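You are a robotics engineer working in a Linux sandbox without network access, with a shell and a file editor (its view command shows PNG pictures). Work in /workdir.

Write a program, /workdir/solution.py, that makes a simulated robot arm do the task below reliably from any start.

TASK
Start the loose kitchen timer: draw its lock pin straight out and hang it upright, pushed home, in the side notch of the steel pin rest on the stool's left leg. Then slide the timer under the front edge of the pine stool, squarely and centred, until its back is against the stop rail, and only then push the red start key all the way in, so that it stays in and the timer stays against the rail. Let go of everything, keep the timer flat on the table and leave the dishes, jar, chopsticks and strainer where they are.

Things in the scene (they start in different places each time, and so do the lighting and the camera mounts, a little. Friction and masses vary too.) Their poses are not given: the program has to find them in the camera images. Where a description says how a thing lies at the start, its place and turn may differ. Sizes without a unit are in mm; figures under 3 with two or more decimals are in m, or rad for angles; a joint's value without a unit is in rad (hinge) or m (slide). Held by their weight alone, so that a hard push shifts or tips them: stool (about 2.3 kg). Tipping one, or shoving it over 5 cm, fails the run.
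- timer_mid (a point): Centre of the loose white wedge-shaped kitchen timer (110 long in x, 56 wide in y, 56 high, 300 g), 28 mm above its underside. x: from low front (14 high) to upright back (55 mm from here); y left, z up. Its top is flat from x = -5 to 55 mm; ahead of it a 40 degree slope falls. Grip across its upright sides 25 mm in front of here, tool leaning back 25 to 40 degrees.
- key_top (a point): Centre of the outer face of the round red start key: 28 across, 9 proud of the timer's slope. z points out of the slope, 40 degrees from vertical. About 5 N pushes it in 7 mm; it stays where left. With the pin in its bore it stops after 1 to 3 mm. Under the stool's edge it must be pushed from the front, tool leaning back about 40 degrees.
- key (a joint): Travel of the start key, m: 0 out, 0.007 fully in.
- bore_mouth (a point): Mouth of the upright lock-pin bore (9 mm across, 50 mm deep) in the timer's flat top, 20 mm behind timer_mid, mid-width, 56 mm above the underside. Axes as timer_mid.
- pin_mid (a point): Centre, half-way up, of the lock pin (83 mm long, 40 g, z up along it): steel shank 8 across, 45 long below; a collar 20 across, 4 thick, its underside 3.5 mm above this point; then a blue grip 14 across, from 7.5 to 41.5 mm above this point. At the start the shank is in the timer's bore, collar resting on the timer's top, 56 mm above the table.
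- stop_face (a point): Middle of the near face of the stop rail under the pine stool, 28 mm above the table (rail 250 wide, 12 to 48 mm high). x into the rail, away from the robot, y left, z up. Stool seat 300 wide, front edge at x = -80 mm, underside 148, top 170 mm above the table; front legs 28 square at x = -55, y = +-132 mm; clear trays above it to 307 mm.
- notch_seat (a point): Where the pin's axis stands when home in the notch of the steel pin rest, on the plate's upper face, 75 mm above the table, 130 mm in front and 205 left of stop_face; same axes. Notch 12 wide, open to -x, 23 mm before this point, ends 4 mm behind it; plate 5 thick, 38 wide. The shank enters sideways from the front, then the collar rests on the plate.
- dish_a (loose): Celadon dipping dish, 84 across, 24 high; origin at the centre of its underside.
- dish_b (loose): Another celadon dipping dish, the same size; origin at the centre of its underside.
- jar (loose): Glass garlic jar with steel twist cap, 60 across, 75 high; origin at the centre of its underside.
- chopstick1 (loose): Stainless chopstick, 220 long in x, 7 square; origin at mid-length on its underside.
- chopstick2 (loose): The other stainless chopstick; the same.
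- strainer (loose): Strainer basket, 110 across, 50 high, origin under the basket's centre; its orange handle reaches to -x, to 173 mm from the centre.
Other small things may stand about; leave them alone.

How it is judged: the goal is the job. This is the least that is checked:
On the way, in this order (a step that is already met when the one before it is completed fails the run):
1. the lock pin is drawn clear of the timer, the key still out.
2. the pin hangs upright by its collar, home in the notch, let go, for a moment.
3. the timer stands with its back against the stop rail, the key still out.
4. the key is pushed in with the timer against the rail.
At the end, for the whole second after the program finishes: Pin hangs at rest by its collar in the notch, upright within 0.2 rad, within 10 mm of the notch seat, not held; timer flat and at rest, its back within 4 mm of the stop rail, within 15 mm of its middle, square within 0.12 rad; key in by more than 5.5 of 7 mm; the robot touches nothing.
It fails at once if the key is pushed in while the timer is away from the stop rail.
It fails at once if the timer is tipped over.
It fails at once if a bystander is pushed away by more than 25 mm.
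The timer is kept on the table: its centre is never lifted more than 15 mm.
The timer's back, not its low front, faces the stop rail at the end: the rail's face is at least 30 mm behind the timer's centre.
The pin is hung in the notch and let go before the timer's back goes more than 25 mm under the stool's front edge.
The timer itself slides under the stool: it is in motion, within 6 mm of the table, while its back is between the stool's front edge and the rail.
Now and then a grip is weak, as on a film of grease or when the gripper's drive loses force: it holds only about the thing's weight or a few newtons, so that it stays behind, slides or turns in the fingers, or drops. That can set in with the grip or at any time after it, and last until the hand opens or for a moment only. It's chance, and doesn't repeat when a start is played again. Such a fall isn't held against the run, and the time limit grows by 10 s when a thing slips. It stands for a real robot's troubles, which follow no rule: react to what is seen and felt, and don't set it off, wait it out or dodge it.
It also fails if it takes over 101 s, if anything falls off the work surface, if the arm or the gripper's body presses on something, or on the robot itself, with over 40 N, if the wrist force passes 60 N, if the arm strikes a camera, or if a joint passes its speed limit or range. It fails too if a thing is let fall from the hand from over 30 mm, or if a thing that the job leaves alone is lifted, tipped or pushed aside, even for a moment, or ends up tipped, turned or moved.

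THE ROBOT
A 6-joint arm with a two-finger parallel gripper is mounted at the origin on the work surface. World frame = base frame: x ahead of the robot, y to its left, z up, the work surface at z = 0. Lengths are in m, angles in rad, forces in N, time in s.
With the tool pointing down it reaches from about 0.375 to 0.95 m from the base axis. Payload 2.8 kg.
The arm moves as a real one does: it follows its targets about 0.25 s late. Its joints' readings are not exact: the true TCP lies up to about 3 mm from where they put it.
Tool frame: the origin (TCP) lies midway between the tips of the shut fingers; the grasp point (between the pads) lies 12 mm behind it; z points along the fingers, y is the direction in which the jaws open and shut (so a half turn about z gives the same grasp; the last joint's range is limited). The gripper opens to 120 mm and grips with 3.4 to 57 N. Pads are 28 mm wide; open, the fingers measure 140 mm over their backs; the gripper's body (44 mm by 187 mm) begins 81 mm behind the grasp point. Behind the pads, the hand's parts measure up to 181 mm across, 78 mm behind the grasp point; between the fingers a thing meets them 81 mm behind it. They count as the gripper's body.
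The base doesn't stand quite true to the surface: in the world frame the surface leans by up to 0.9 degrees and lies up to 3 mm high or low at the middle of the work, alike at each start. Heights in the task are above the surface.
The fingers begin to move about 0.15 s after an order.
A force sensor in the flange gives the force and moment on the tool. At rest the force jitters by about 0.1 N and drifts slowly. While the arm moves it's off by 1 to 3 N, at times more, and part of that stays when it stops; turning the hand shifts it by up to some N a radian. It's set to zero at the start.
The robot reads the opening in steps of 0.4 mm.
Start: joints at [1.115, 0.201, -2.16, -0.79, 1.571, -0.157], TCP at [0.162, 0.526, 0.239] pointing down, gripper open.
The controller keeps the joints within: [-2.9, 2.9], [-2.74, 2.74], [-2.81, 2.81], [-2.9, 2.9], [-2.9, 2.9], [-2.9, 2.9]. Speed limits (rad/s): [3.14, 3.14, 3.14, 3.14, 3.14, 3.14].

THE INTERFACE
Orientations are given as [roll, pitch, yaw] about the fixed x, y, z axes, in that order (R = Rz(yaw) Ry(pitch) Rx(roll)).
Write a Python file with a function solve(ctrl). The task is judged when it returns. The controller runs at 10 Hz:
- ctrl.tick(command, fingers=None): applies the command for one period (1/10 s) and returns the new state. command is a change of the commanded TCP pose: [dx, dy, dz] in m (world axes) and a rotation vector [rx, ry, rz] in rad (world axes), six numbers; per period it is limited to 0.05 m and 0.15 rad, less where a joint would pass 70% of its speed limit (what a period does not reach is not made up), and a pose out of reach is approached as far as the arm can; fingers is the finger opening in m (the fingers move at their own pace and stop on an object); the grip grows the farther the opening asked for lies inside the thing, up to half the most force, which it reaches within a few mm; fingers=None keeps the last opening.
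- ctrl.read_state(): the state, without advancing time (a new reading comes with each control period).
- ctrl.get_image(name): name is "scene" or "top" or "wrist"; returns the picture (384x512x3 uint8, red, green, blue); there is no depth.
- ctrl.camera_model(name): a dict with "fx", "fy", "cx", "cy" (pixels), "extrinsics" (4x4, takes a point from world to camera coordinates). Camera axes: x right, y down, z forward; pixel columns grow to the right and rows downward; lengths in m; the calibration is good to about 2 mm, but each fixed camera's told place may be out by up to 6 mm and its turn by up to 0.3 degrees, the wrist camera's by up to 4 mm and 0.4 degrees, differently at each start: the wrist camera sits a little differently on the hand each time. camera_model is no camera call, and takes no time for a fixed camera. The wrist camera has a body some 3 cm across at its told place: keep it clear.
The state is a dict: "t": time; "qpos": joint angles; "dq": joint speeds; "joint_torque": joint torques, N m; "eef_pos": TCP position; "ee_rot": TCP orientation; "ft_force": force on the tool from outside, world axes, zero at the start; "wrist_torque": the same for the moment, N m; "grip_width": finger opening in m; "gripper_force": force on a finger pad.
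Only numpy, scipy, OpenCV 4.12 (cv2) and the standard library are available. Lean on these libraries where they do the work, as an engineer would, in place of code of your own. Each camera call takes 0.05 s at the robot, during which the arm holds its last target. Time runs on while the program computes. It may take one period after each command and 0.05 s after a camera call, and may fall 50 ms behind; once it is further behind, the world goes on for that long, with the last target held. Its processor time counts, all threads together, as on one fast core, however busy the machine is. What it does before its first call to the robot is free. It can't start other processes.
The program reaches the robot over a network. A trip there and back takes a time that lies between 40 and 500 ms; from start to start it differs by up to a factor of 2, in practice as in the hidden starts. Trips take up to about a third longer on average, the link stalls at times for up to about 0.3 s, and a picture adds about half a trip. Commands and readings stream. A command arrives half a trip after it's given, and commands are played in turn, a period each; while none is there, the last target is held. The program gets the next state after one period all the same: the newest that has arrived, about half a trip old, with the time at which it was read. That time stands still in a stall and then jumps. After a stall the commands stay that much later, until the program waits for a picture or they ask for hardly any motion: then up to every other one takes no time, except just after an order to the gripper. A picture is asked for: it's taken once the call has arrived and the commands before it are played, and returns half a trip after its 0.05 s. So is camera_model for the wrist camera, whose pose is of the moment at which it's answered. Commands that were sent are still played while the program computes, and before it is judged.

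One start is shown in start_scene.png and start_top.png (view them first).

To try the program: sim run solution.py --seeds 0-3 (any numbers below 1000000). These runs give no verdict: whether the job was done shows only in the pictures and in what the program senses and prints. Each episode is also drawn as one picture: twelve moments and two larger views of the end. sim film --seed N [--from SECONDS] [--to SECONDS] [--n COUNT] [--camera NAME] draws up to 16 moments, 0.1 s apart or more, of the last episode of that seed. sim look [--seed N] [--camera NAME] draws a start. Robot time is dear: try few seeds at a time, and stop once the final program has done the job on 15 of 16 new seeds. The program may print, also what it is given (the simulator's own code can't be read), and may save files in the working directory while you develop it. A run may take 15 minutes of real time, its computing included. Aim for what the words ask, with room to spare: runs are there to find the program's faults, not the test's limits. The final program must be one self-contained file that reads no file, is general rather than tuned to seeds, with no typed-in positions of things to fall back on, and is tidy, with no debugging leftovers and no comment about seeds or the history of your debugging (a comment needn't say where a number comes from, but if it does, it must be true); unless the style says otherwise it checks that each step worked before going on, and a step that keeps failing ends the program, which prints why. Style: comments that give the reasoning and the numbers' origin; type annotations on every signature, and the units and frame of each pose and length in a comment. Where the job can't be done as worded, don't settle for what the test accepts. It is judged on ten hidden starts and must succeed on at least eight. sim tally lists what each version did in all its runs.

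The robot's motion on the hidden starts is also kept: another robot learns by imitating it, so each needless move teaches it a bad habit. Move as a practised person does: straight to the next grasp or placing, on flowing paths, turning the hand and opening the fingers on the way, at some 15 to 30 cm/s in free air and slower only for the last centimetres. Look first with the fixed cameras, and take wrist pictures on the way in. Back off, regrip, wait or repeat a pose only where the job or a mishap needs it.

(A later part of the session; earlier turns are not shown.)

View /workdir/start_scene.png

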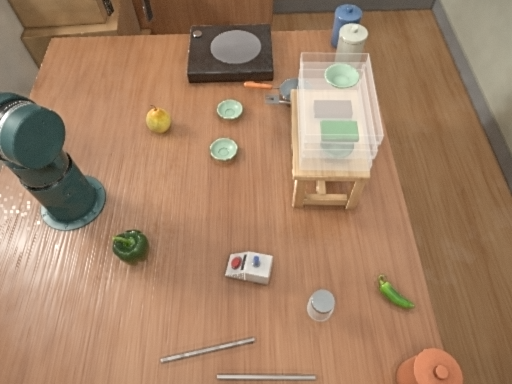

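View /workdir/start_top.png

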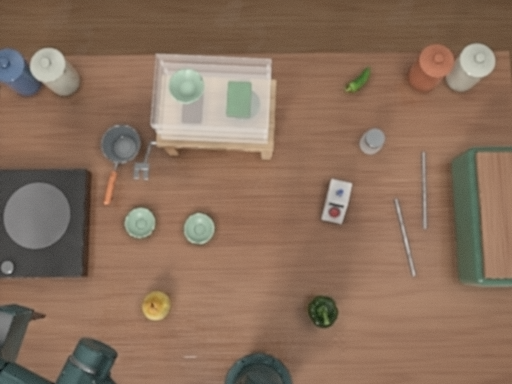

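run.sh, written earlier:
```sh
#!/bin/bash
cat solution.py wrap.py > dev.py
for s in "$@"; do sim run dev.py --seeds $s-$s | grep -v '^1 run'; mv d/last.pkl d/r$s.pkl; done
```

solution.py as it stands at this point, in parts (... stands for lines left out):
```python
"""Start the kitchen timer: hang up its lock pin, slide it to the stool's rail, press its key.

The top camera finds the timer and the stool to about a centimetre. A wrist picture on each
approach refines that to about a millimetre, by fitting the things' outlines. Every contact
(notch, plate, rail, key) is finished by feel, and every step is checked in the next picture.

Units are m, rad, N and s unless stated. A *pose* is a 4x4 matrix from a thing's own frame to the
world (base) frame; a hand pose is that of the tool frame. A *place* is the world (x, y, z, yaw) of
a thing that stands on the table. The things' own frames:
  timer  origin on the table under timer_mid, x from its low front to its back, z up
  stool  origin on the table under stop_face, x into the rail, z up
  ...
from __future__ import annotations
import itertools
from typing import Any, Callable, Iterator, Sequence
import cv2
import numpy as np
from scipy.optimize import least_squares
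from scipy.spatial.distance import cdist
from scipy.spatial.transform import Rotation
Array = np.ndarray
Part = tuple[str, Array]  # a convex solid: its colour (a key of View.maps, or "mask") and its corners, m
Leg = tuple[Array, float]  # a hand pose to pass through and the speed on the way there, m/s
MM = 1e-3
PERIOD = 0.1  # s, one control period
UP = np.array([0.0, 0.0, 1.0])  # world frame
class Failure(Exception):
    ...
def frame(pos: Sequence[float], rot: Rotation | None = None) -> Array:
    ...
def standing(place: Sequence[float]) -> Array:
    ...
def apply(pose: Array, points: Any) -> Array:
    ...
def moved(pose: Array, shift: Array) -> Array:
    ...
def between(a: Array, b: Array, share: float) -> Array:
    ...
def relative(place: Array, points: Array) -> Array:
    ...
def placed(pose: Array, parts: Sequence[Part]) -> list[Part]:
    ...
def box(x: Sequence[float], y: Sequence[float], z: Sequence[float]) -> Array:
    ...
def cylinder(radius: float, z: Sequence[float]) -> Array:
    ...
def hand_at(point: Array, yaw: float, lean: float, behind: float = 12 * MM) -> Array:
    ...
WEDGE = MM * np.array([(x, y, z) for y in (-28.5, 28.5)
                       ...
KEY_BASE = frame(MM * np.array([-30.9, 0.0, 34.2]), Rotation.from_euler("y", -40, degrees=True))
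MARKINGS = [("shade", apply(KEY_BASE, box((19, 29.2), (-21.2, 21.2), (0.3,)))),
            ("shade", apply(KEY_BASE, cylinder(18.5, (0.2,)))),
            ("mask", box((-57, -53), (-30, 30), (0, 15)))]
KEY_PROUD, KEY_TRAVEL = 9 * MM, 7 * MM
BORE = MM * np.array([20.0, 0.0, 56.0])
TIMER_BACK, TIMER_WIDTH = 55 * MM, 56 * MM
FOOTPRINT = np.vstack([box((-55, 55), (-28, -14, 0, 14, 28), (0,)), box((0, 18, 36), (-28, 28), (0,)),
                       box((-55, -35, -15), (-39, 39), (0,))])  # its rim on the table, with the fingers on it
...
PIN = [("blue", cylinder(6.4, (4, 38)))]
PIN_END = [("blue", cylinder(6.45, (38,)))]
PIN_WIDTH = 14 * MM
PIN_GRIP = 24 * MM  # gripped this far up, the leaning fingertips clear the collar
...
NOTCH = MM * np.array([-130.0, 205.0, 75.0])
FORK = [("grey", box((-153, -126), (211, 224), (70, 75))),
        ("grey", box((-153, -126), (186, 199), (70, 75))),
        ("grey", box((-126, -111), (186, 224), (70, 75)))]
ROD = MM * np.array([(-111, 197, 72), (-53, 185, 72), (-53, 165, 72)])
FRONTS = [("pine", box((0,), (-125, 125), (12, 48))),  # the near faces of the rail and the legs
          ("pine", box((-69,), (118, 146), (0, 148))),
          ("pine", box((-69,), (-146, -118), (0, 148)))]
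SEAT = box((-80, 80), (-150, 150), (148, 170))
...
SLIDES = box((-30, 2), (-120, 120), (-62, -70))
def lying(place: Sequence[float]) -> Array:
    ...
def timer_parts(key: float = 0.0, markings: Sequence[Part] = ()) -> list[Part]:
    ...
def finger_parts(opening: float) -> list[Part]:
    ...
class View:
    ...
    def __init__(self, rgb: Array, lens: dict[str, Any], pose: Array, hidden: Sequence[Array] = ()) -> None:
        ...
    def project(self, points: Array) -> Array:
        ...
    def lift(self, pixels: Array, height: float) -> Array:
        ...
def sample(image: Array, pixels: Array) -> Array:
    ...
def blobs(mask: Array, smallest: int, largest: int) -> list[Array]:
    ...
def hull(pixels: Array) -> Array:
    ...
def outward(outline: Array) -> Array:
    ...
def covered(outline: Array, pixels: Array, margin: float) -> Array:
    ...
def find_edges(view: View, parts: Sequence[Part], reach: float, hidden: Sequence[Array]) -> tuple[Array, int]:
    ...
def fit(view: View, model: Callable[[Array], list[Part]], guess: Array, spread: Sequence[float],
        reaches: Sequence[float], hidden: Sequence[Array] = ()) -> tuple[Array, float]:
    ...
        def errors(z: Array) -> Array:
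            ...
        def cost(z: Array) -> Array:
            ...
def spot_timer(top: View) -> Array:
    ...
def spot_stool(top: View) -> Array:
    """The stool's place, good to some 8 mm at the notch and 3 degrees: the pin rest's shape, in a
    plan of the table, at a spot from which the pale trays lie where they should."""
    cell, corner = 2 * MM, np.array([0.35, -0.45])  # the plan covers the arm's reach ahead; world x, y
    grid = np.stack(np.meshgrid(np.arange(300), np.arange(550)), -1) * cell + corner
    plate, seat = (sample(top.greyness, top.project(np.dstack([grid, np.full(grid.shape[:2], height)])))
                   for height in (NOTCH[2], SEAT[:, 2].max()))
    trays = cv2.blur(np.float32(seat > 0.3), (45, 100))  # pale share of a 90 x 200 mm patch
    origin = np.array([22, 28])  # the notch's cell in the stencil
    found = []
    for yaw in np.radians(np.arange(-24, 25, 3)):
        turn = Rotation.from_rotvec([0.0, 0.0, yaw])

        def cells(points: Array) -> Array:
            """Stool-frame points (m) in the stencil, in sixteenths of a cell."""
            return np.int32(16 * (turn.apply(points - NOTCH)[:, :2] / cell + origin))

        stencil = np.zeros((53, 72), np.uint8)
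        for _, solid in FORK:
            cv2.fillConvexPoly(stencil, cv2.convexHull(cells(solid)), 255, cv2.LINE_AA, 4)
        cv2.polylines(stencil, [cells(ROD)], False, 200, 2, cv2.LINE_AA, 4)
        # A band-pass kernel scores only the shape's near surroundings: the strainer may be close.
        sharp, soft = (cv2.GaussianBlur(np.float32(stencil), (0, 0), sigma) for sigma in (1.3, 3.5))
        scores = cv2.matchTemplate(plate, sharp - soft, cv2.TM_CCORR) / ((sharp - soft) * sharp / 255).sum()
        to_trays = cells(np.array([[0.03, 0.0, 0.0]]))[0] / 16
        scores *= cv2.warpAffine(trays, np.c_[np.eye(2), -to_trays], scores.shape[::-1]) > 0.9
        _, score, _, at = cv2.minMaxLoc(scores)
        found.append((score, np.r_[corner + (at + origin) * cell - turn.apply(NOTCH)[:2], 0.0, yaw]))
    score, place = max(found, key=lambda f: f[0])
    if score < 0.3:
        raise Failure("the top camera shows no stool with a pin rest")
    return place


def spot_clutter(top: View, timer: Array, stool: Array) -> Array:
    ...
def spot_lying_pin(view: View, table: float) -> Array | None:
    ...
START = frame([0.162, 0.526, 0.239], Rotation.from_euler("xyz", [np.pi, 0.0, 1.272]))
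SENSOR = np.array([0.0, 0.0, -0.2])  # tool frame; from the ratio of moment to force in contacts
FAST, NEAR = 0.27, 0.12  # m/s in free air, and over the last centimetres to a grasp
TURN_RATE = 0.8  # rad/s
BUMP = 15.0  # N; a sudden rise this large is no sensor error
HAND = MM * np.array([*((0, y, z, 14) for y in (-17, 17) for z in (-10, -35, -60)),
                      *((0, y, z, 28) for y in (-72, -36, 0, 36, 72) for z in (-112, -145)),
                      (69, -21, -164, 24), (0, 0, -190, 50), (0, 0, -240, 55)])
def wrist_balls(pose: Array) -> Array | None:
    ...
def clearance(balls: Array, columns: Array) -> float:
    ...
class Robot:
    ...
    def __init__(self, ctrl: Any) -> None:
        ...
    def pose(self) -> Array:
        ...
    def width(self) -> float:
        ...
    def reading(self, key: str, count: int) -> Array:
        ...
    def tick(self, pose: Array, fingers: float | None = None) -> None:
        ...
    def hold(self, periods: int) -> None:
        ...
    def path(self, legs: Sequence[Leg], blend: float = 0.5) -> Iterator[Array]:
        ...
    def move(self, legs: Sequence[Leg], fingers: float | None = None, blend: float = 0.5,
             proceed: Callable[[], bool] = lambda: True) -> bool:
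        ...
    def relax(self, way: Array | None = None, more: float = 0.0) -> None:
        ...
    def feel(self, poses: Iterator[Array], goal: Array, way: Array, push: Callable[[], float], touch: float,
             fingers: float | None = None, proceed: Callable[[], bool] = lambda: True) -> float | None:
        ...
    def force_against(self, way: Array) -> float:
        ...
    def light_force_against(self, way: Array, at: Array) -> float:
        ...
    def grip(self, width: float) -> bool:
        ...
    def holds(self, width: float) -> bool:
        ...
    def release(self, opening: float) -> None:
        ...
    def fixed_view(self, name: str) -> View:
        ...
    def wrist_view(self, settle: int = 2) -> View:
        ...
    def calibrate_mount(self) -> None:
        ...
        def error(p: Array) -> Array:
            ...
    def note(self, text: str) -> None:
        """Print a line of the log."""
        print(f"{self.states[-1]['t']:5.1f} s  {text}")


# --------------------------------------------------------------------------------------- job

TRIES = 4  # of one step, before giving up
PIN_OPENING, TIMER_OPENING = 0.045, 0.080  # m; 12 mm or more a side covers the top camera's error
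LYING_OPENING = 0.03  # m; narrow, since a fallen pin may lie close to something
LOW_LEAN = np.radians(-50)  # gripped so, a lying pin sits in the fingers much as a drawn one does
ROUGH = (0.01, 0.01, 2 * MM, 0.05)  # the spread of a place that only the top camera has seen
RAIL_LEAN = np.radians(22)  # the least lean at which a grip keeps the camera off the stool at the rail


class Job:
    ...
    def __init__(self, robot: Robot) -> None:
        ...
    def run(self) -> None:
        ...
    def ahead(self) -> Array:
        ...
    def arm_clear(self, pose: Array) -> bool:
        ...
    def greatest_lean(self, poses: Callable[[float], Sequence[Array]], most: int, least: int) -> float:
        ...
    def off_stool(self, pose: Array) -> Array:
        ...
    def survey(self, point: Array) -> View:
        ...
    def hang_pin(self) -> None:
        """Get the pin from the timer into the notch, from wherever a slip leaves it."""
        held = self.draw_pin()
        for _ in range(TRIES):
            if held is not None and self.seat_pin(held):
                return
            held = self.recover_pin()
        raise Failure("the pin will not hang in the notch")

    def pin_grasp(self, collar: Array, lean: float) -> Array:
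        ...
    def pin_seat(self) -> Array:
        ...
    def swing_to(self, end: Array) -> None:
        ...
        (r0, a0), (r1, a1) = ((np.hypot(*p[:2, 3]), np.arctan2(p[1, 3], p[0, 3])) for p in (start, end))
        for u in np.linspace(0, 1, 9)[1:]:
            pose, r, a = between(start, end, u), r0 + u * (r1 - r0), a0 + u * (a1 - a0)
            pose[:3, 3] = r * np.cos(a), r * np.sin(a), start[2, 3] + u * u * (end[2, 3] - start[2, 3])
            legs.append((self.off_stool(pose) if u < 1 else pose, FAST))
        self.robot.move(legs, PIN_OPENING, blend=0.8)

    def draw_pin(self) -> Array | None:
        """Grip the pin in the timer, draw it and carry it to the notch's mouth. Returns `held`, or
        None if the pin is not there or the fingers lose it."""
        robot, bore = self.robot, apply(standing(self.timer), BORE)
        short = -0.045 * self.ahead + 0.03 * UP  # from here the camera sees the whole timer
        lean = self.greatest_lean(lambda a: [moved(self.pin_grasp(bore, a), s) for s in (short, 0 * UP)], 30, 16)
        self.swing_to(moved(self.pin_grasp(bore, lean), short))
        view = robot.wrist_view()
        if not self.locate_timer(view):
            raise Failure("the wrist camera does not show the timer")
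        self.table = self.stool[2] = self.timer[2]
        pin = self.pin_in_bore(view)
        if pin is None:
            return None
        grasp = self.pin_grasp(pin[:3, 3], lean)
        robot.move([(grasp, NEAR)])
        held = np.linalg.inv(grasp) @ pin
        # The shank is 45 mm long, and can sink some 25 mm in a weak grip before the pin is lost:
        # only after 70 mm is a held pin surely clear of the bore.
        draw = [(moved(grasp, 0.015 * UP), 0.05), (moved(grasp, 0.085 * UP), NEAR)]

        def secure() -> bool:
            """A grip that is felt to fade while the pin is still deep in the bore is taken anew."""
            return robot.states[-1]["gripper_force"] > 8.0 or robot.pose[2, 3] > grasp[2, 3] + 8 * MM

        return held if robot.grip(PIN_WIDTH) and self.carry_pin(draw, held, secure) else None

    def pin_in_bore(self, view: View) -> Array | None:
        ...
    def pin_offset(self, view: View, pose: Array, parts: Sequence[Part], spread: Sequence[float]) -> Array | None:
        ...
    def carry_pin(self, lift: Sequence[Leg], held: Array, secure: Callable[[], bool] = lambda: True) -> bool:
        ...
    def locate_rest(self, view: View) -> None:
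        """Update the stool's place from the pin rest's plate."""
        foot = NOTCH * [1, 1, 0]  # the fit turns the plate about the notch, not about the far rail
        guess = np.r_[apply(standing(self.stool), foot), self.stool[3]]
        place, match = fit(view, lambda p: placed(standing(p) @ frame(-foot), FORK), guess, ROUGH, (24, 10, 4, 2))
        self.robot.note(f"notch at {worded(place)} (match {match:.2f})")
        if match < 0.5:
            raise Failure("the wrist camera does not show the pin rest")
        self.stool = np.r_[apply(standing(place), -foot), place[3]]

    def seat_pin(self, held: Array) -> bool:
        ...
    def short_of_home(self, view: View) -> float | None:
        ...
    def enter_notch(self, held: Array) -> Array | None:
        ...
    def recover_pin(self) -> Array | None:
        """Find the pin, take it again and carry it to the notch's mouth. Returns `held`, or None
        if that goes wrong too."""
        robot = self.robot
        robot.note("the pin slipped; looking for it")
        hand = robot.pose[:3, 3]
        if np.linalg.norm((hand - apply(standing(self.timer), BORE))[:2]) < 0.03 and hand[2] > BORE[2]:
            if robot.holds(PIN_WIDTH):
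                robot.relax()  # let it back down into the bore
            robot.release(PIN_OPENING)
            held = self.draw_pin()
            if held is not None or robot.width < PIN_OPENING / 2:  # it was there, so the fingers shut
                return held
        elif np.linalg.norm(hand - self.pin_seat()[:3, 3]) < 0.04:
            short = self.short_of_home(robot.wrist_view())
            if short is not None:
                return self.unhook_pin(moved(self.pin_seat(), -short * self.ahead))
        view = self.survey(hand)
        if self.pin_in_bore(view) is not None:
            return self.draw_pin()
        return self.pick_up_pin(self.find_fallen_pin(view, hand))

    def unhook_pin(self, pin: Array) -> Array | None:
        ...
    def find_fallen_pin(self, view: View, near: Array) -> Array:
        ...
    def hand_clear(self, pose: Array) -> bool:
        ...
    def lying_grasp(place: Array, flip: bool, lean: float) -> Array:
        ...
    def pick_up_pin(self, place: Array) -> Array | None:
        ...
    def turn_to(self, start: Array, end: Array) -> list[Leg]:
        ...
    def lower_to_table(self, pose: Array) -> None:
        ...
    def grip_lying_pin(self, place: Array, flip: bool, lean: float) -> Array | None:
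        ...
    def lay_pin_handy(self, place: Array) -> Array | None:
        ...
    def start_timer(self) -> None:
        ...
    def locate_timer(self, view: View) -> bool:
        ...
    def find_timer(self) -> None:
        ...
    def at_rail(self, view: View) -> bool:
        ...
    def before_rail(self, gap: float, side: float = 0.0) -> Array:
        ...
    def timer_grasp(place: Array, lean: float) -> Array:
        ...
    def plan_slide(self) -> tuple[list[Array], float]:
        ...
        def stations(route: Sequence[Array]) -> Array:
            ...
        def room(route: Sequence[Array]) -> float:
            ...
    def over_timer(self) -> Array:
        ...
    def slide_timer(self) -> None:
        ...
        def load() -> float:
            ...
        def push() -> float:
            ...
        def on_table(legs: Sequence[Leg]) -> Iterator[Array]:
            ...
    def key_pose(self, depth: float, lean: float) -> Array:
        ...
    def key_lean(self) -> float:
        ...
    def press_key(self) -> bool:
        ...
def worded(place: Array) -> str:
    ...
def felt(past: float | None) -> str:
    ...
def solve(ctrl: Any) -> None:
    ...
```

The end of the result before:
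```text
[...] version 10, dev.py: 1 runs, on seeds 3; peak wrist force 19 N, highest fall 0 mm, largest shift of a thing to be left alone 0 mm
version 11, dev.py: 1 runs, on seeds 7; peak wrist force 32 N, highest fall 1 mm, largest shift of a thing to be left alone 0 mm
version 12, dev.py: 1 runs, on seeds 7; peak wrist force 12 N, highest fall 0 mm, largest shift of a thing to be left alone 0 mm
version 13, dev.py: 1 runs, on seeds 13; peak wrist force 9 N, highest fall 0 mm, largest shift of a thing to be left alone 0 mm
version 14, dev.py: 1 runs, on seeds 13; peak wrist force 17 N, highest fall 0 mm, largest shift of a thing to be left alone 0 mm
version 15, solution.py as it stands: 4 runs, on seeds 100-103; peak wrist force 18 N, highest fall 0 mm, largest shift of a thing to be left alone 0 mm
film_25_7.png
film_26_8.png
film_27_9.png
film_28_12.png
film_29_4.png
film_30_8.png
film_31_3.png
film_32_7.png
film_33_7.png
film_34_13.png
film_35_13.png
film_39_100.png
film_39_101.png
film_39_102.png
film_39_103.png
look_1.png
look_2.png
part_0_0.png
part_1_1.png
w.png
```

```bash
cd /workdir && awk 'length>120{print FILENAME": "FNR": "length}' solution.py; python3 -m pyflakes solution.py 2>&1 | head; python3 - <<'E'
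import ast,re
src=open('solution.py').read(); t=ast.parse(src)
for n in ast.walk(t):
    if isinstance(n,ast.FunctionDef):
        if n.returns is None or any(a.annotation is None for a in n.args.args if a.arg!='self'): print('unannotated',n.name)
        if len(re.findall(r'\b'+n.name+r'\b',src))<2: print('unused',n.name)
for n in t.body:
    if isinstance(n,ast.Assign):
        for x in ast.walk(n.targets[0]):
            if isinstance(x,ast.Name) and len(re.findall(r'\b'+x.id+r'\b',src))<2: print('unused',x.id)
E
grep -n -i "seed\|debug\|todo" solution.py
```

View /workdir/pics/film_39_100.png

```text
unused solve
```

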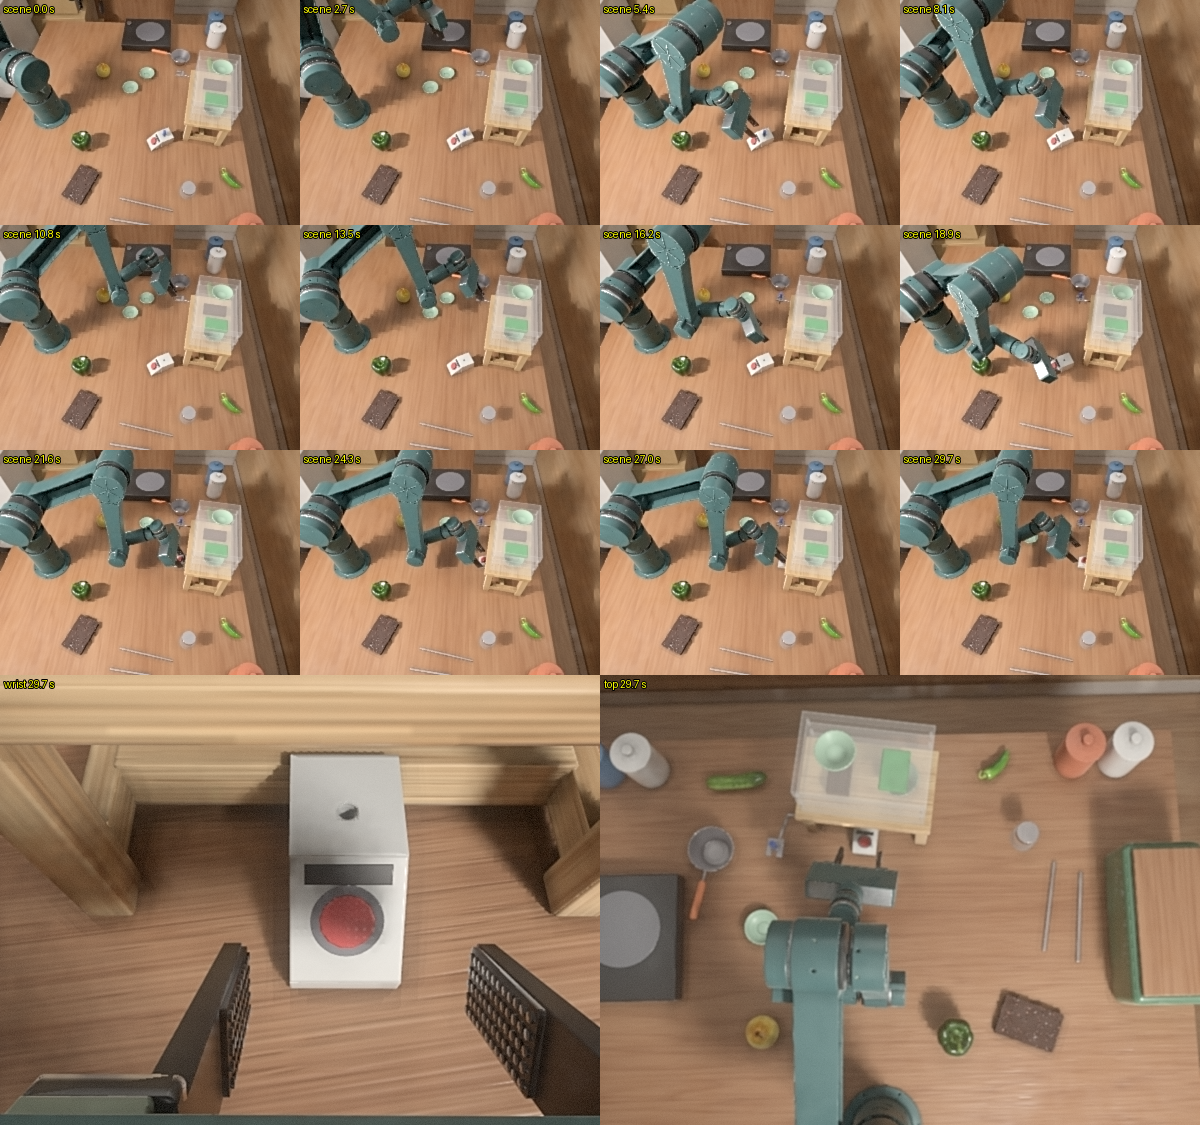

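```bash
cd /workdir && sim run solution.py --seeds 104-107 2>&1 | tail -90
```

```text
seed 104: ran (29.48 s, 0.07 s of it while the program computed)
  peaks (forces smoothed over 0.04 s; joint_speed as a share of its limit): {'wrist_N': 13.13, 'joint_speed': 0.27}
  printed:
      0.0 s  wrist camera is off by [ 1.9 -0.5  1.1] mm (match 0.64)
      4.9 s  timer at (484, -123, -0.8) mm, -0.293 rad, key 0.3 mm in (match 0.98)
      9.8 s  notch at (654, 226, -2.7) mm, -0.119 rad (match 0.97)
      9.8 s  pin sits 1.6 mm low and 0.5 mm forward in the fingers
     12.0 s  notch's end felt at -0.7 mm
     13.6 s  plate felt at +3.6 mm
     14.4 s  pin hangs 1.2 mm short of home
     17.3 s  timer at (484, -123, -0.9) mm, -0.292 rad, key 0.1 mm in (match 0.98)
     22.6 s  slid at a lean of 30 degrees; rail felt at -0.1 mm
     24.7 s  timer at (707, 13, -2.4) mm, -0.117 rad, key 0.1 mm in (match 0.97)
     24.7 s  timer's back 0.0 mm from the rail, 1.0 mm off centre, 0.001 rad off square (match 0.73)
     26.8 s  key's stop felt at +6.3 mm
     28.1 s  timer at (708, 13, -3.7) mm, -0.119 rad, key 7.0 mm in (match 0.99)
     28.1 s  timer's back -0.5 mm from the rail, 1.0 mm off centre, -0.000 rad off square (match 0.73)
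     28.1 s  done
seed 105: ran (34.38 s, 0.05 s of it while the program computed)
  peaks (forces smoothed over 0.04 s; joint_speed as a share of its limit): {'wrist_N': 12.16, 'joint_speed': 0.24}
  printed:
      0.0 s  wrist camera is off by [-0.6 -4.4  0.9] mm (match 0.70)
      5.0 s  timer at (502, -171, -1.5) mm, -0.107 rad, key 0.1 mm in (match 0.96)
      6.8 s  the pin slipped; looking for it
      8.8 s  timer at (502, -171, -1.4) mm, -0.106 rad, key 0.2 mm in (match 0.98)
     14.1 s  notch at (613, 244, -1.9) mm, -0.004 rad (match 0.86)
     14.1 s  pin sits 1.8 mm low and 1.3 mm forward in the fingers
     16.2 s  notch's end felt at +0.1 mm
     18.2 s  plate felt at +4.8 mm
     18.9 s  pin hangs 0.3 mm short of home
     22.0 s  timer at (503, -171, -0.9) mm, -0.105 rad, key -0.1 mm in (match 0.99)
     27.7 s  slid at a lean of 24 degrees; rail felt at +0.6 mm
     29.8 s  timer at (690, 38, -3.8) mm, -0.004 rad, key -0.2 mm in (match 0.99)
     29.8 s  timer's back -0.3 mm from the rail, 1.8 mm off centre, 0.003 rad off square (match 0.57)
     31.7 s  key's stop felt at +5.1 mm
     33.0 s  timer at (692, 39, -3.7) mm, -0.003 rad, key 6.8 mm in (match 0.97)
     33.0 s  timer's back -2.1 mm from the rail, 1.1 mm off centre, 0.004 rad off square (match 0.45)
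     33.0 s  done
seed 106: ran (29.67 s, 0.12 s of it while the program computed)
  peaks (forces smoothed over 0.04 s; joint_speed as a share of its limit): {'wrist_N': 21.19, 'joint_speed': 0.25}
  printed:
      0.0 s  wrist camera is off by [ 0.1 -1.5  1.1] mm (match 0.79)
      5.3 s  timer at (599, -218, -1.3) mm, -0.250 rad, key 0.4 mm in (match 0.97)
     10.1 s  notch at (646, 153, -2.8) mm, -0.016 rad (match 0.91)
     10.1 s  pin sits 3.1 mm low and 0.7 mm forward in the fingers
     12.2 s  notch's end felt at -0.6 mm
     13.9 s  plate felt at +3.9 mm
     14.6 s  pin hangs 1.2 mm short of home
     17.4 s  timer at (600, -219, -1.4) mm, -0.248 rad, key 0.2 mm in (match 0.97)
     23.3 s  slid at a lean of 24 degrees; rail felt at -0.1 mm
     25.1 s  timer at (719, -49, -4.1) mm, -0.016 rad, key 0.2 mm in (match 0.99)
     25.1 s  timer's back -0.4 mm from the rail, -3.5 mm off centre, -0.001 rad off square (match 0.83)
     27.0 s  key's stop felt at +4.9 mm
     28.3 s  timer at (721, -49, -3.5) mm, -0.016 rad, key 6.9 mm in (match 0.99)
     28.3 s  timer's back -0.4 mm from the rail, -1.2 mm off centre, 0.001 rad off square (match 0.71)
     28.3 s  done
seed 107: ran (29.57 s, 0.06 s of it while the program computed)
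  peaks (forces smoothed over 0.04 s; joint_speed as a share of its limit): {'wrist_N': 13.77, 'joint_speed': 0.28}
  printed:
      0.0 s  wrist camera is off by [ 0.2 -2.1 -1.2] mm (match 0.83)
      5.3 s  timer at (496, -247, -0.9) mm, 0.354 rad, key 0.1 mm in (match 0.97)
     10.3 s  notch at (584, 168, -2.4) mm, 0.073 rad (match 0.98)
     10.3 s  pin sits 2.0 mm low and 0.5 mm forward in the fingers
     12.5 s  notch's end felt at -0.6 mm
     14.1 s  plate felt at +3.5 mm
     14.7 s  pin hangs 1.5 mm short of home
     17.7 s  timer at (497, -248, -0.6) mm, 0.348 rad, key 0.4 mm in (match 0.98)
     23.2 s  slid at a lean of 26 degrees; rail felt at -1.6 mm
     25.0 s  timer at (673, -30, -3.3) mm, 0.071 rad, key 0.0 mm in (match 0.98)
     25.0 s  timer's back -0.3 mm from the rail, -2.2 mm off centre, 0.002 rad off square (match 0.53)
     26.9 s  key's stop felt at +5.4 mm
     28.2 s  timer at (675, -30, -2.8) mm, 0.067 rad, key 7.0 mm in (match 0.98)
     28.2 s  timer's back -0.8 mm from the rail, -1.3 mm off centre, 0.002 rad off square (match 0.70)
     28.2 s  done
seed 104 drawn, picture: /workdir/pics/film_43_104.png
seed 105 drawn, picture: /workdir/pics/film_43_105.png
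seed 106 drawn, picture: /workdir/pics/film_43_106.png
seed 107 drawn, picture: /workdir/pics/film_43_107.png
4 run
```

```bash
cd /workdir && sim run solution.py --seeds 108-111 2>&1 | tail -100
```

View /workdir/pics/film_43_105.png

```text
seed 108: ran (30.64 s, 0.07 s of it while the program computed)
  peaks (forces smoothed over 0.04 s; joint_speed as a share of its limit): {'wrist_N': 13.32, 'joint_speed': 0.29}
  printed:
      0.0 s  wrist camera is off by [ 2.9 -0.8 -2. ] mm (match 0.74)
      5.2 s  timer at (479, -233, -0.8) mm, 0.272 rad, key 0.0 mm in (match 0.93)
     10.4 s  notch at (600, 238, -1.0) mm, -0.051 rad (match 0.99)
     10.4 s  pin sits 0.0 mm low and 0.1 mm forward in the fingers
     12.6 s  notch's end felt at -0.4 mm
     14.3 s  plate felt at +3.7 mm
     15.1 s  pin hangs 0.5 mm short of home
     18.4 s  timer at (479, -234, -0.4) mm, 0.271 rad, key 0.1 mm in (match 0.98)
     24.3 s  slid at a lean of 28 degrees; rail felt at +0.4 mm
     26.1 s  timer at (666, 30, -3.3) mm, -0.053 rad, key 0.1 mm in (match 0.97)
     26.1 s  timer's back 0.3 mm from the rail, -0.9 mm off centre, -0.000 rad off square (match 0.74)
     28.0 s  key's stop felt at +5.3 mm
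     29.3 s  timer at (668, 30, -3.2) mm, -0.054 rad, key 7.1 mm in (match 0.99)
     29.3 s  timer's back -0.1 mm from the rail, -1.0 mm off centre, -0.002 rad off square (match 0.76)
     29.3 s  done
seed 109: ran (31.42 s, 0.07 s of it while the program computed)
  peaks (forces smoothed over 0.04 s; joint_speed as a share of its limit): {'wrist_N': 16.49, 'joint_speed': 0.25}
  printed:
      0.0 s  wrist camera is off by [-0.8 -4.6  0.7] mm (match 0.80)
      5.5 s  timer at (514, -238, -0.7) mm, 0.010 rad, key 0.2 mm in (match 0.98)
     11.0 s  notch at (609, 232, -1.7) mm, -0.059 rad (match 0.97)
     11.0 s  pin sits 1.8 mm low and 0.5 mm forward in the fingers
     13.2 s  notch's end felt at -0.6 mm
     15.1 s  plate felt at +4.2 mm
     15.8 s  pin hangs 1.1 mm short of home
     19.0 s  timer at (514, -239, -0.9) mm, 0.009 rad, key 0.2 mm in (match 0.97)
     25.1 s  slid at a lean of 24 degrees; rail felt at +0.9 mm
     26.9 s  timer at (674, 24, -3.5) mm, -0.058 rad, key -0.1 mm in (match 0.99)
     26.9 s  timer's back -0.4 mm from the rail, -1.3 mm off centre, 0.004 rad off square (match 0.63)
     28.7 s  key's stop felt at +4.8 mm
     30.1 s  timer at (675, 24, -3.5) mm, -0.060 rad, key 7.0 mm in (match 0.99)
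     30.1 s  timer's back -0.6 mm from the rail, -1.1 mm off centre, 0.002 rad off square (match 0.66)
     30.1 s  done
seed 110: ran (10.23 s, 0.07 s of it while the program computed)
  peaks (forces smoothed over 0.04 s; joint_speed as a share of its limit): {'wrist_N': 2.28, 'joint_speed': 0.34}
  printed:
      0.0 s  wrist camera is off by [ 2.4 -1.3  2. ] mm (match 0.79)
      4.3 s  timer at (500, -17, -1.8) mm, 0.386 rad, key 0.1 mm in (match 0.96)
      8.9 s  notch at (617, 235, -2.9) mm, -0.008 rad (match 0.48)
    Giving up: the wrist camera does not show the pin rest.
seed 111: ran (30.42 s, 0.16 s of it while the program computed)
  peaks (forces smoothed over 0.04 s; joint_speed as a share of its limit): {'wrist_N': 18.25, 'joint_speed': 0.29}
  printed:
      0.0 s  wrist camera is off by [ 1.1 -1.9  0.6] mm (match 0.57)
      5.3 s  timer at (578, -235, -2.0) mm, 0.451 rad, key -0.1 mm in (match 0.98)
     10.4 s  notch at (592, 188, -0.7) mm, 0.045 rad (match 0.99)
     10.4 s  pin sits 2.5 mm low and 0.4 mm forward in the fingers
     12.6 s  notch's end felt at +0.2 mm
     14.6 s  plate felt at +5.7 mm
     15.2 s  pin hangs 0.6 mm short of home
     18.1 s  timer at (578, -235, -1.8) mm, 0.452 rad, key -0.1 mm in (match 0.99)
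     23.9 s  slid at a lean of 26 degrees; rail felt at -0.3 mm
     25.8 s  timer at (678, -12, -3.5) mm, 0.047 rad, key -0.4 mm in (match 0.97)
     25.8 s  timer's back 0.5 mm from the rail, -0.5 mm off centre, 0.001 rad off square (match 0.51)
     27.7 s  key's stop felt at +5.5 mm
     29.0 s  timer at (680, -12, -3.4) mm, 0.047 rad, key 6.7 mm in (match 0.99)
     29.0 s  timer's back -0.5 mm from the rail, -1.0 mm off centre, 0.001 rad off square (match 0.57)
     29.0 s  done
seed 108 drawn, picture: /workdir/pics/film_47_108.png
seed 109 drawn, picture: /workdir/pics/film_47_109.png
seed 110 drawn, picture: /workdir/pics/film_47_110.png
seed 111 drawn, picture: /workdir/pics/film_47_111.png
4 run
```

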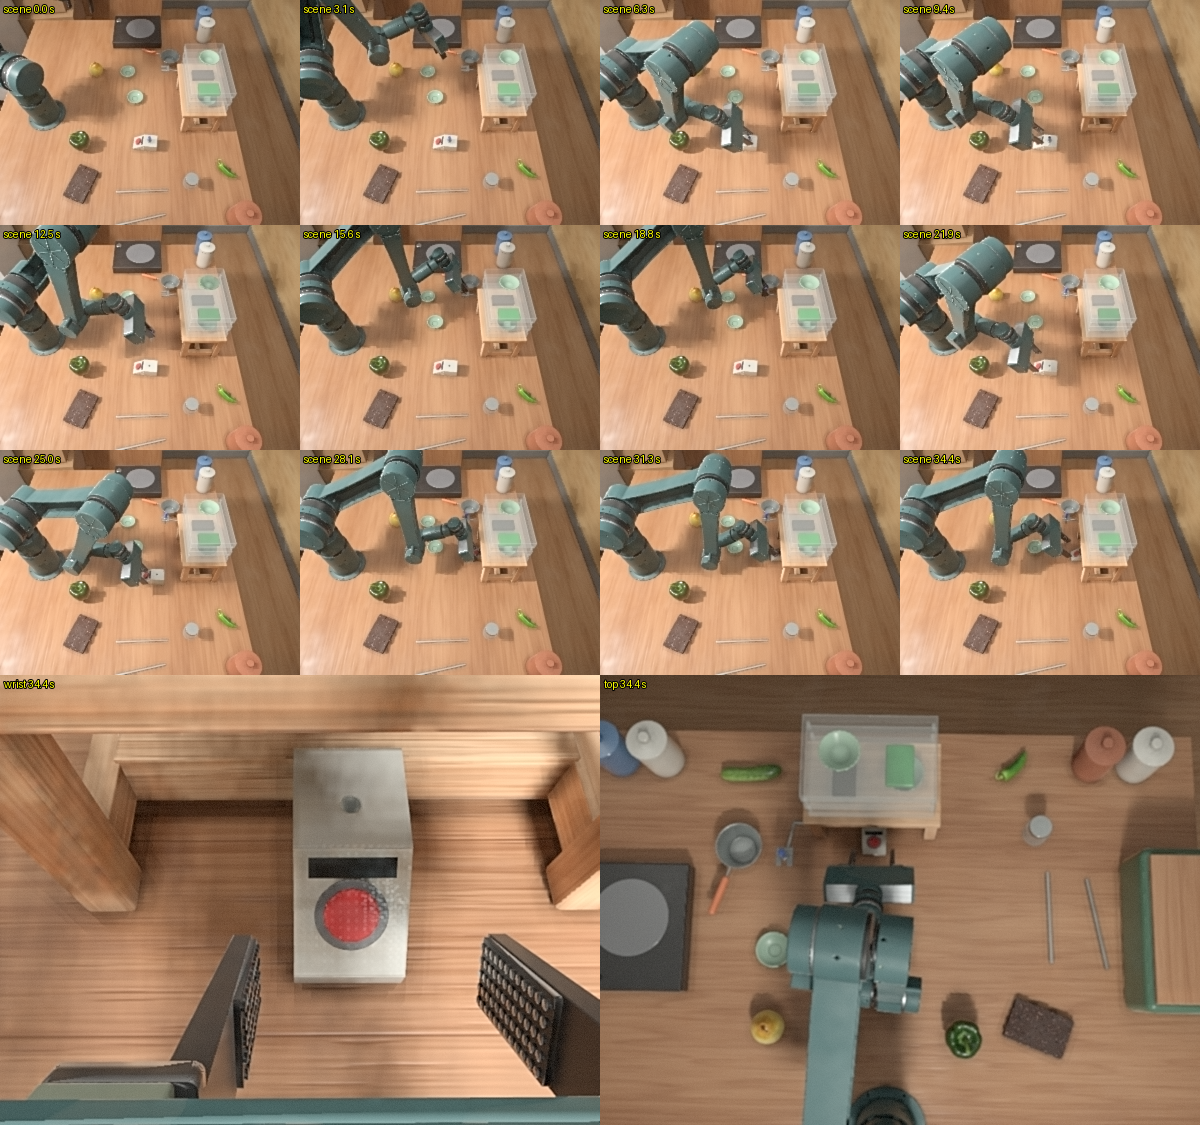

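View /workdir/pics/film_47_110.png

```bash
cd /workdir && cat run.sh wrap.py replay.py show.py; ls d
```

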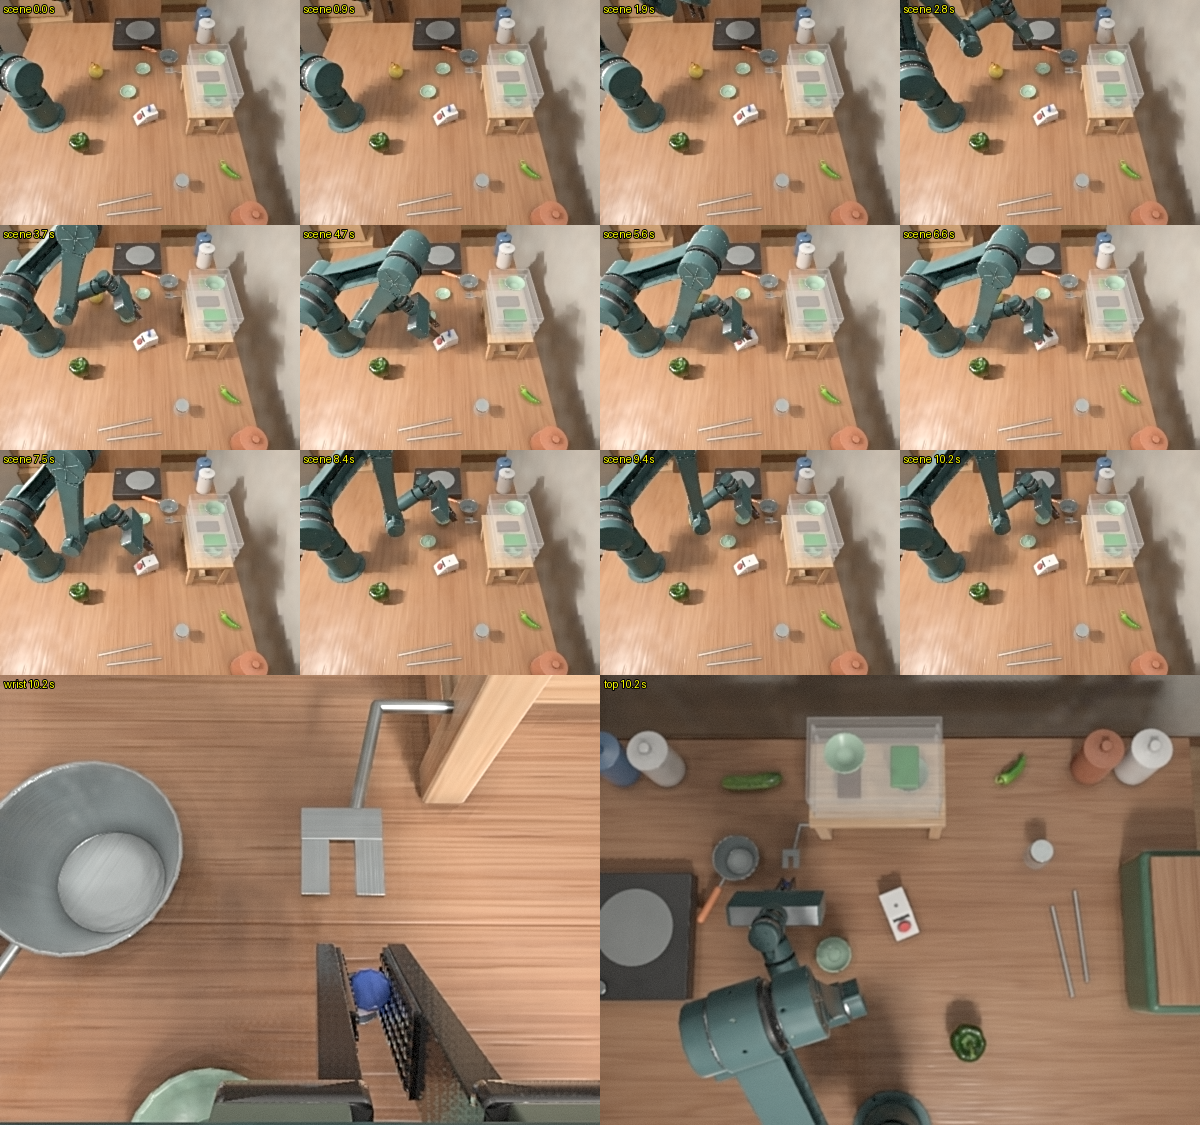

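```text
#!/bin/bash
cat solution.py wrap.py > dev.py
for s in "$@"; do sim run dev.py --seeds $s-$s | grep -v '^1 run'; mv d/last.pkl d/r$s.pkl; done


_solve = solve
def solve(ctrl):
    import pickle
    class W:
        def __init__(s): s.ev=[]
        def tick(s,c,fingers=None):
            r=ctrl.tick(c,fingers); s.ev.append(('tick',np.array(c),fingers,r)); return r
        def read_state(s):
            r=ctrl.read_state(); s.ev.append(('state',r)); return r
        def get_image(s,n):
            r=ctrl.get_image(n); s.ev.append(('img',n,r,ctrl.read_state())); return r
        def camera_model(s,n):
            r=ctrl.camera_model(n); s.ev.append(('cam',n,r)); return r
    w=W()
    try: _solve(w)
    finally: pickle.dump(w.ev,open('d/last.pkl','wb'))
import pickle,numpy as np,solution as S
from solution import *
def views(seed):
    ev=pickle.load(open('d/r%s.pkl'%seed,'rb'));cams={e[1]:e[2] for e in ev if e[0]=='cam'}
    r=Robot.__new__(Robot);r.states=[ev[0][1]];r.lens=cams['wrist'];r.mount=np.linalg.inv(r.lens['extrinsics']@r.pose);r.note=lambda t:None
    out=[];first=True
    for k,e in enumerate(ev):
        if e[0]=='tick': r.states.append(e[3])
        if e[0]=='img' and e[1]=='wrist':
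            class C:
                def get_image(s,n): return e[2]
                def read_state(s): return e[3]
            r.ctrl=C()
            if first: r.calibrate_mount();first=False;continue
            v=r.wrist_view(0);v.rgb=e[2];v.t=e[3]['t'];v.hand=r.pose;out.append(v)
    return out
def draw(view,parts,f=3):
    im=cv2.resize(view.rgb,None,fx=f,fy=f,interpolation=cv2.INTER_CUBIC)
    for _,p in parts:
        u=view.project(p);cv2.polylines(im,[np.int32(((u[hull(u)]+.5)*f-.5)*16)],True,(0,255,0),1,cv2.LINE_AA,4)
    return im[...,::-1]
import pickle,sys,numpy as np,cv2
np.set_printoptions(precision=1,suppress=True,linewidth=200,floatmode='fixed',sign=' ')
ev=pickle.load(open('d/r%s.pkl'%sys.argv[1],'rb'));t0,t1=(map(float,sys.argv[2:4]) if len(sys.argv)>2 else (0,0))
p=np.array([0.162,0.5257,0.2387]);ims=[]
for e in ev:
    if e[0]=='tick':
        p=p+e[1][:3];s=e[3]
        if t0<=s['t']<=t1: print('%.2f'%s['t'],p*1e3,(s['eef_pos']-p)*1e3,'F',s['ft_force'],'M',s['wrist_torque']*10,e[2],'%.1f %.1f'%(s['grip_width']*1e3,s['gripper_force']))
    if e[0]=='img':
        if t0<=e[3]['t']<=t1: print('   img',e[1],e[3]['t'],(e[3]['eef_pos']-p)*1e3)
        im=e[2][...,::-1].copy();cv2.putText(im,'%.1f'%e[3]['t'],(5,20),0,.6,(0,255,255),2);ims.append(im)
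ims=ims[2:];ims+=[ims[0]*0]*(-len(ims)%3)
cv2.imwrite('pics/a.png',np.vstack([np.hstack(ims[i:i+3]) for i in range(0,len(ims),3)]))
ex.pkl
r0.pkl
r1.pkl
r10.pkl
r11.pkl
r12.pkl
r2.pkl
r3.pkl
r4.pkl
r5.pkl
r6.pkl
r7.pkl
r8.pkl
r9.pkl
ra1.pkl
ra2.pkl
ra3.pkl
rb1.pkl
rb2.pkl
s00.pkl
s01.pkl
s02.pkl
s03.pkl
s04.pkl
s05.pkl
s06.pkl
s07.pkl
s08.pkl
s09.pkl
s10.pkl
s11.pkl
```

```bash
cd /workdir && ./run.sh 110 && cat > t110.py <<'E'
from replay import *
import time
ev=pickle.load(open('d/r110.pkl','rb'));cams={e[1]:e[2] for e in ev if e[0]=='cam'}
top=[e[2] for e in ev if e[0]=='img' and e[1]=='top'][0]
top=View(top,cams['top'],np.linalg.inv(cams['top']['extrinsics']))
st=spot_stool(top);st[2]=-0.0018
v=views(110)[1]
foot=NOTCH*[1,1,0];g=np.r_[apply(standing(st),foot),st[3]]
m=lambda p: placed(standing(p)@frame(-foot),FORK)
p,ma=fit(v,m,g,ROUGH,(24,10,4,2));print(worded(g),worded(p),ma)
cv2.imwrite('pics/a.png',np.hstack([draw(v,m(g))[150:750,600:1200],draw(v,m(p))[150:750,600:1200]]))
E
python3 t110.py
```

View /workdir/pics/a.png

```text
seed 110: ran (10.23 s, 0.08 s of it while the program computed)
  peaks (forces smoothed over 0.04 s; joint_speed as a share of its limit): {'wrist_N': 2.47, 'joint_speed': 0.34}
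  printed:
      0.0 s  wrist camera is off by [ 2.4 -1.2  1.9] mm (match 0.80)
      4.3 s  timer at (500, -17, -1.8) mm, 0.386 rad, key 0.1 mm in (match 0.97)
      8.9 s  notch at (617, 235, -2.2) mm, -0.011 rad (match 0.47)
    Giving up: the wrist camera does not show the pin rest.
seed 110 drawn, picture: /workdir/pics/film_48_110.png
(614, 232, -1.8) mm, 0.000 rad (617, 235, -2.2) mm, -0.012 rad 0.4725274725274725
```

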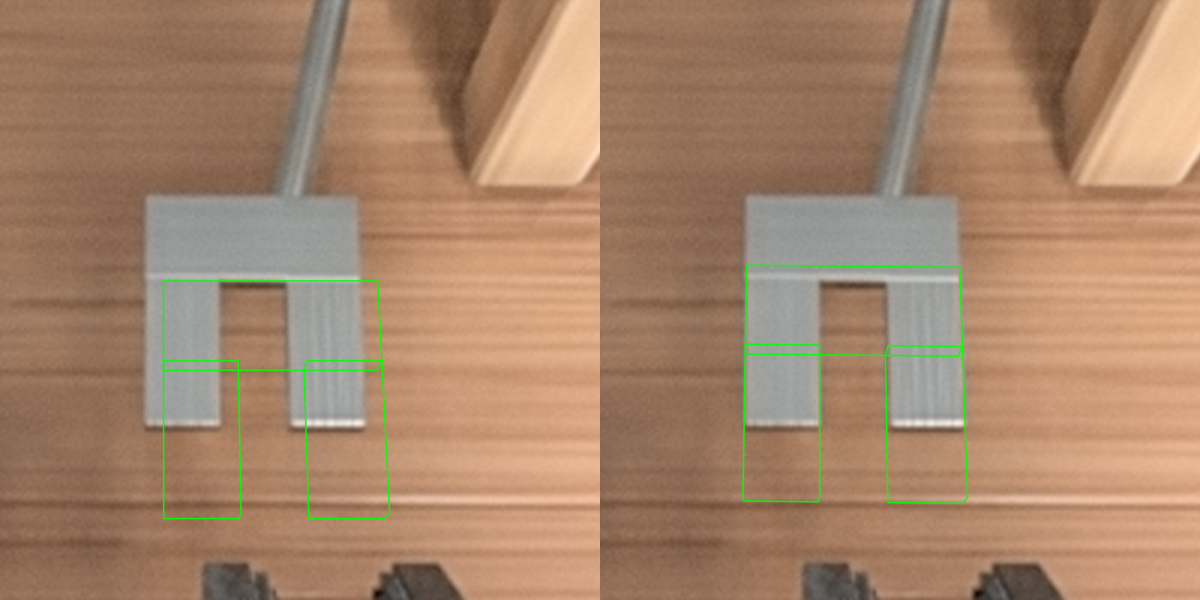

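```bash
cd /workdir && cat > t111.py <<'E'
from replay import *
import time
np.set_printoptions(precision=1,suppress=True)
foot=NOTCH*[1,1,0]
m=lambda p: placed(standing(p)@frame(-foot),FORK)
for seed in [1,2,3,4,5,6,7,8,9,10,11,12,110,'b1']:
    ev=pickle.load(open('d/r%s.pkl'%seed,'rb'));cams={e[1]:e[2] for e in ev if e[0]=='cam'}
    top=[e[2] for e in ev if e[0]=='img' and e[1]=='top'][0]
    top=View(top,cams['top'],np.linalg.inv(cams['top']['extrinsics']))
    j=Job.__new__(Job);j.robot=type('R',(),{'note':lambda s,t:None})()
    j.stool=spot_stool(top);j.timer=t0=spot_timer(top)
    vs=views(seed);j.locate_timer(vs[0]);j.stool[2]=j.timer[2]
    v=next(v for v in vs if np.linalg.norm(v.hand[:2,3]-apply(standing(j.stool),foot)[:2])<0.09)
    g=np.r_[apply(standing(j.stool),foot),j.stool[3]]
    t=time.process_time()
    rs=[fit(v,m,g+np.r_[dx*j.ahead,0],ROUGH,(24,10,4,2)) for dx in (0,.014,-.014)]
    p,ma=max(rs,key=lambda r:r[1])
    print(seed,'timer err',(j.timer-t0)[:3]*1e3,'notch err',(p-g)[:2]*1e3,'diff',((p-g)-(j.timer-t0))[:2]*1e3,'yaw %.3f'%(p-g)[3],np.array([r[1] for r in rs])*100,'%.3f'%(time.process_time()-t))
E
python3 t111.py
```

```text
1 timer err [  6.2 -10.8  -1.6] notch err [ 7.2 -8.5] diff [0.9 2.3] yaw 0.004 [84.6 84.6 20.3] 0.033
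2 timer err [-6.3 -0.5 -2.1] notch err [-4.6  0.7] diff [1.7 1.2] yaw -0.023 [96.3 38.6 96.3] 0.033
3 timer err [ 0.2  6.3 -1.5] notch err [1.7 6.3] diff [ 1.5 -0.1] yaw -0.031 [98.9 98.9 57.6] 0.037
4 timer err [ 6.8  1.2 -1.9] notch err [8.  3.5] diff [1.1 2.2] yaw -0.024 [98.9 98.9 50.6] 0.034
5 timer err [ 3.2 -0.3 -1.1] notch err [5.4 3.3] diff [2.2 3.5] yaw -0.016 [74.4 73.3 25.9] 0.037
6 timer err [ 2.8  3.5 -2. ] notch err [3.9 4.4] diff [1.1 0.8] yaw 0.010 [85.7 86.8 45.5] 0.037
7 timer err [ 1.3  2.9 -2.1] notch err [4.2 4.2] diff [2.9 1.3] yaw -0.033 [98.9 98.9 44.8] 0.034
8 timer err [ 1.4  4.  -1.8] notch err [0.5 5.4] diff [-1.   1.3] yaw -0.024 [97.8 98.9 47.1] 0.034
9 timer err [-5.6 -1.  -1.8] notch err [-6.   0.9] diff [-0.4  1.9] yaw -0.024 [78.9 31.5 81.1] 0.038
10 timer err [ 2.4  1.6 -2. ] notch err [2.9 1.7] diff [0.5 0.2] yaw -0.004 [98.9 98.9 60.8] 0.034
11 timer err [ 8.8  0.5 -1.6] notch err [9.8 3.5] diff [0.9 3. ] yaw 0.009 [98.9 98.9 21.4] 0.036
12 timer err [ 0.7 -3.2 -0.6] notch err [0.3 0.2] diff [-0.4  3.4] yaw 0.006 [85.9 85.9 48.1] 0.034
110 timer err [14.6  2.3 -1.8] notch err [16.5  3.1] diff [2.  0.9] yaw -0.006 [47.3 98.9 15.7] 0.038
b1 timer err [ 1.2  3.7 -1.7] notch err [0.6 5.9] diff [-0.5  2.2] yaw -0.023 [96.8 96.8 48.2] 0.038
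```

```bash
cd /workdir && cp solution.py v15.py && python3 - <<'E'
s=open('solution.py').read()
def rep(a,b):
    global s
    assert s.count(a)==1,a
    s=s.replace(a,b)
rep('''The top camera finds the timer and the stool to about a centimetre. A wrist picture on each
approach refines that to about a millimetre, by fitting the things' outlines. Every contact
''','''The top camera finds the timer and the stool to within two centimetres. A wrist picture on each
approach refines that to about a millimetre, by fitting the things' outlines. Every contact
''')
rep('''    """The stool's place, good to some 8 mm at the notch and 3 degrees: the pin rest's shape, in a
    plan of the table, at a spot from which the pale trays lie where they should."""''',
'''    """The stool's place, its yaw in steps of 3 degrees: the pin rest's shape, in a plan of the
    table, at a spot from which the pale trays lie where they should."""''')
rep('# m; 12 mm or more a side covers the top camera\'s error','# m; 12 mm or more to spare on each side')
rep('''        held = self.draw_pin()
        for _ in range(TRIES):''','''        held = self.draw_pin(first=True)
        for _ in range(TRIES):''')
rep('''    def draw_pin(self) -> Array | None:
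        """Grip the pin in the timer, draw it and carry it to the notch's mouth. Returns `held`, or
        None if the pin is not there or the fingers lose it."""
        robot, bore = self.robot, apply(standing(self.timer), BORE)
''','''    def correct_top_view(self, error: Array) -> None:
        """Shift all else that the top camera found by its error at the timer (world frame, m).
        Measured: that error reaches 17 mm, but it is the same at the notch to within 4 mm."""
        self.stool[:2] += error[:2]
        self.clutter[:, :2] += error[:2]
        self.table = self.stool[2] = self.timer[2]

    def draw_pin(self, first: bool = False) -> Array | None:
        """Grip the pin in the timer, draw it and carry it to the notch's mouth. Returns `held`, or
        None if the pin is not there or the fingers lose it. On the `first` try only the top camera
        has seen the timer so far."""
        robot, expected, bore = self.robot, self.timer, apply(standing(self.timer), BORE)
''')
rep('''        self.table = self.stool[2] = self.timer[2]
        pin = self.pin_in_bore(view)''','''        if first:
            self.correct_top_view((self.timer - expected)[:3])
        pin = self.pin_in_bore(view)''')
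rep('''        """Update the stool's place from the pin rest's plate."""
        foot = NOTCH * [1, 1, 0]  # the fit turns the plate about the notch, not about the far rail
        guess = np.r_[apply(standing(self.stool), foot), self.stool[3]]
        place, match = fit(view, lambda p: placed(standing(p) @ frame(-foot), FORK), guess, ROUGH, (24, 10, 4, 2))
''','''        """Update the stool's place from the pin rest's plate. Its long sides also fit when it is
        slid along them, so the best of three fits, begun 12 mm apart, is taken."""
        foot = NOTCH * [1, 1, 0]  # the fit turns the plate about the notch, not about the far rail
        guesses = [np.r_[apply(standing(self.stool), foot) + d * MM * self.ahead, self.stool[3]] for d in (0, -12, 12)]
        place, match = max((fit(view, lambda p: placed(standing(p) @ frame(-foot), FORK), guess, ROUGH, (24, 10, 4, 2))
                            for guess in guesses), key=lambda f: f[1])
''')
open('solution.py','w').write(s)
E
awk 'length>120{print FILENAME": "FNR": "length}' solution.py
sim run solution.py --seeds 110-110 | tail -22
```

```text
seed 110: ran (28.7 s, 0.16 s of it while the program computed)
  peaks (forces smoothed over 0.04 s; joint_speed as a share of its limit): {'wrist_N': 16.08, 'joint_speed': 0.34}
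  printed:
      0.0 s  wrist camera is off by [ 2.4 -1.3  1.9] mm (match 0.74)
      4.3 s  timer at (500, -17, -1.7) mm, 0.387 rad, key 0.1 mm in (match 0.96)
      9.0 s  notch at (630, 235, -1.3) mm, -0.006 rad (match 0.95)
      9.0 s  pin sits 2.6 mm low and 0.6 mm forward in the fingers
     11.2 s  notch's end felt at -0.2 mm
     13.4 s  plate felt at +6.1 mm
     14.4 s  pin hangs 1.0 mm short of home
     16.8 s  timer at (501, -17, -1.8) mm, 0.380 rad, key 0.1 mm in (match 0.99)
     22.1 s  slid at a lean of 30 degrees; rail felt at -0.2 mm
     24.1 s  timer at (706, 31, -3.8) mm, -0.003 rad, key 0.3 mm in (match 0.98)
     24.1 s  timer's back -0.1 mm from the rail, -1.0 mm off centre, 0.002 rad off square (match 0.65)
     26.0 s  key's stop felt at +5.0 mm
     27.4 s  timer at (707, 31, -3.6) mm, -0.004 rad, key 7.1 mm in (match 0.98)
     27.4 s  timer's back -0.2 mm from the rail, -1.0 mm off centre, 0.001 rad off square (match 0.69)
     27.4 s  done
seed 110 drawn, picture: /workdir/pics/film_49_110.png
1 run
```

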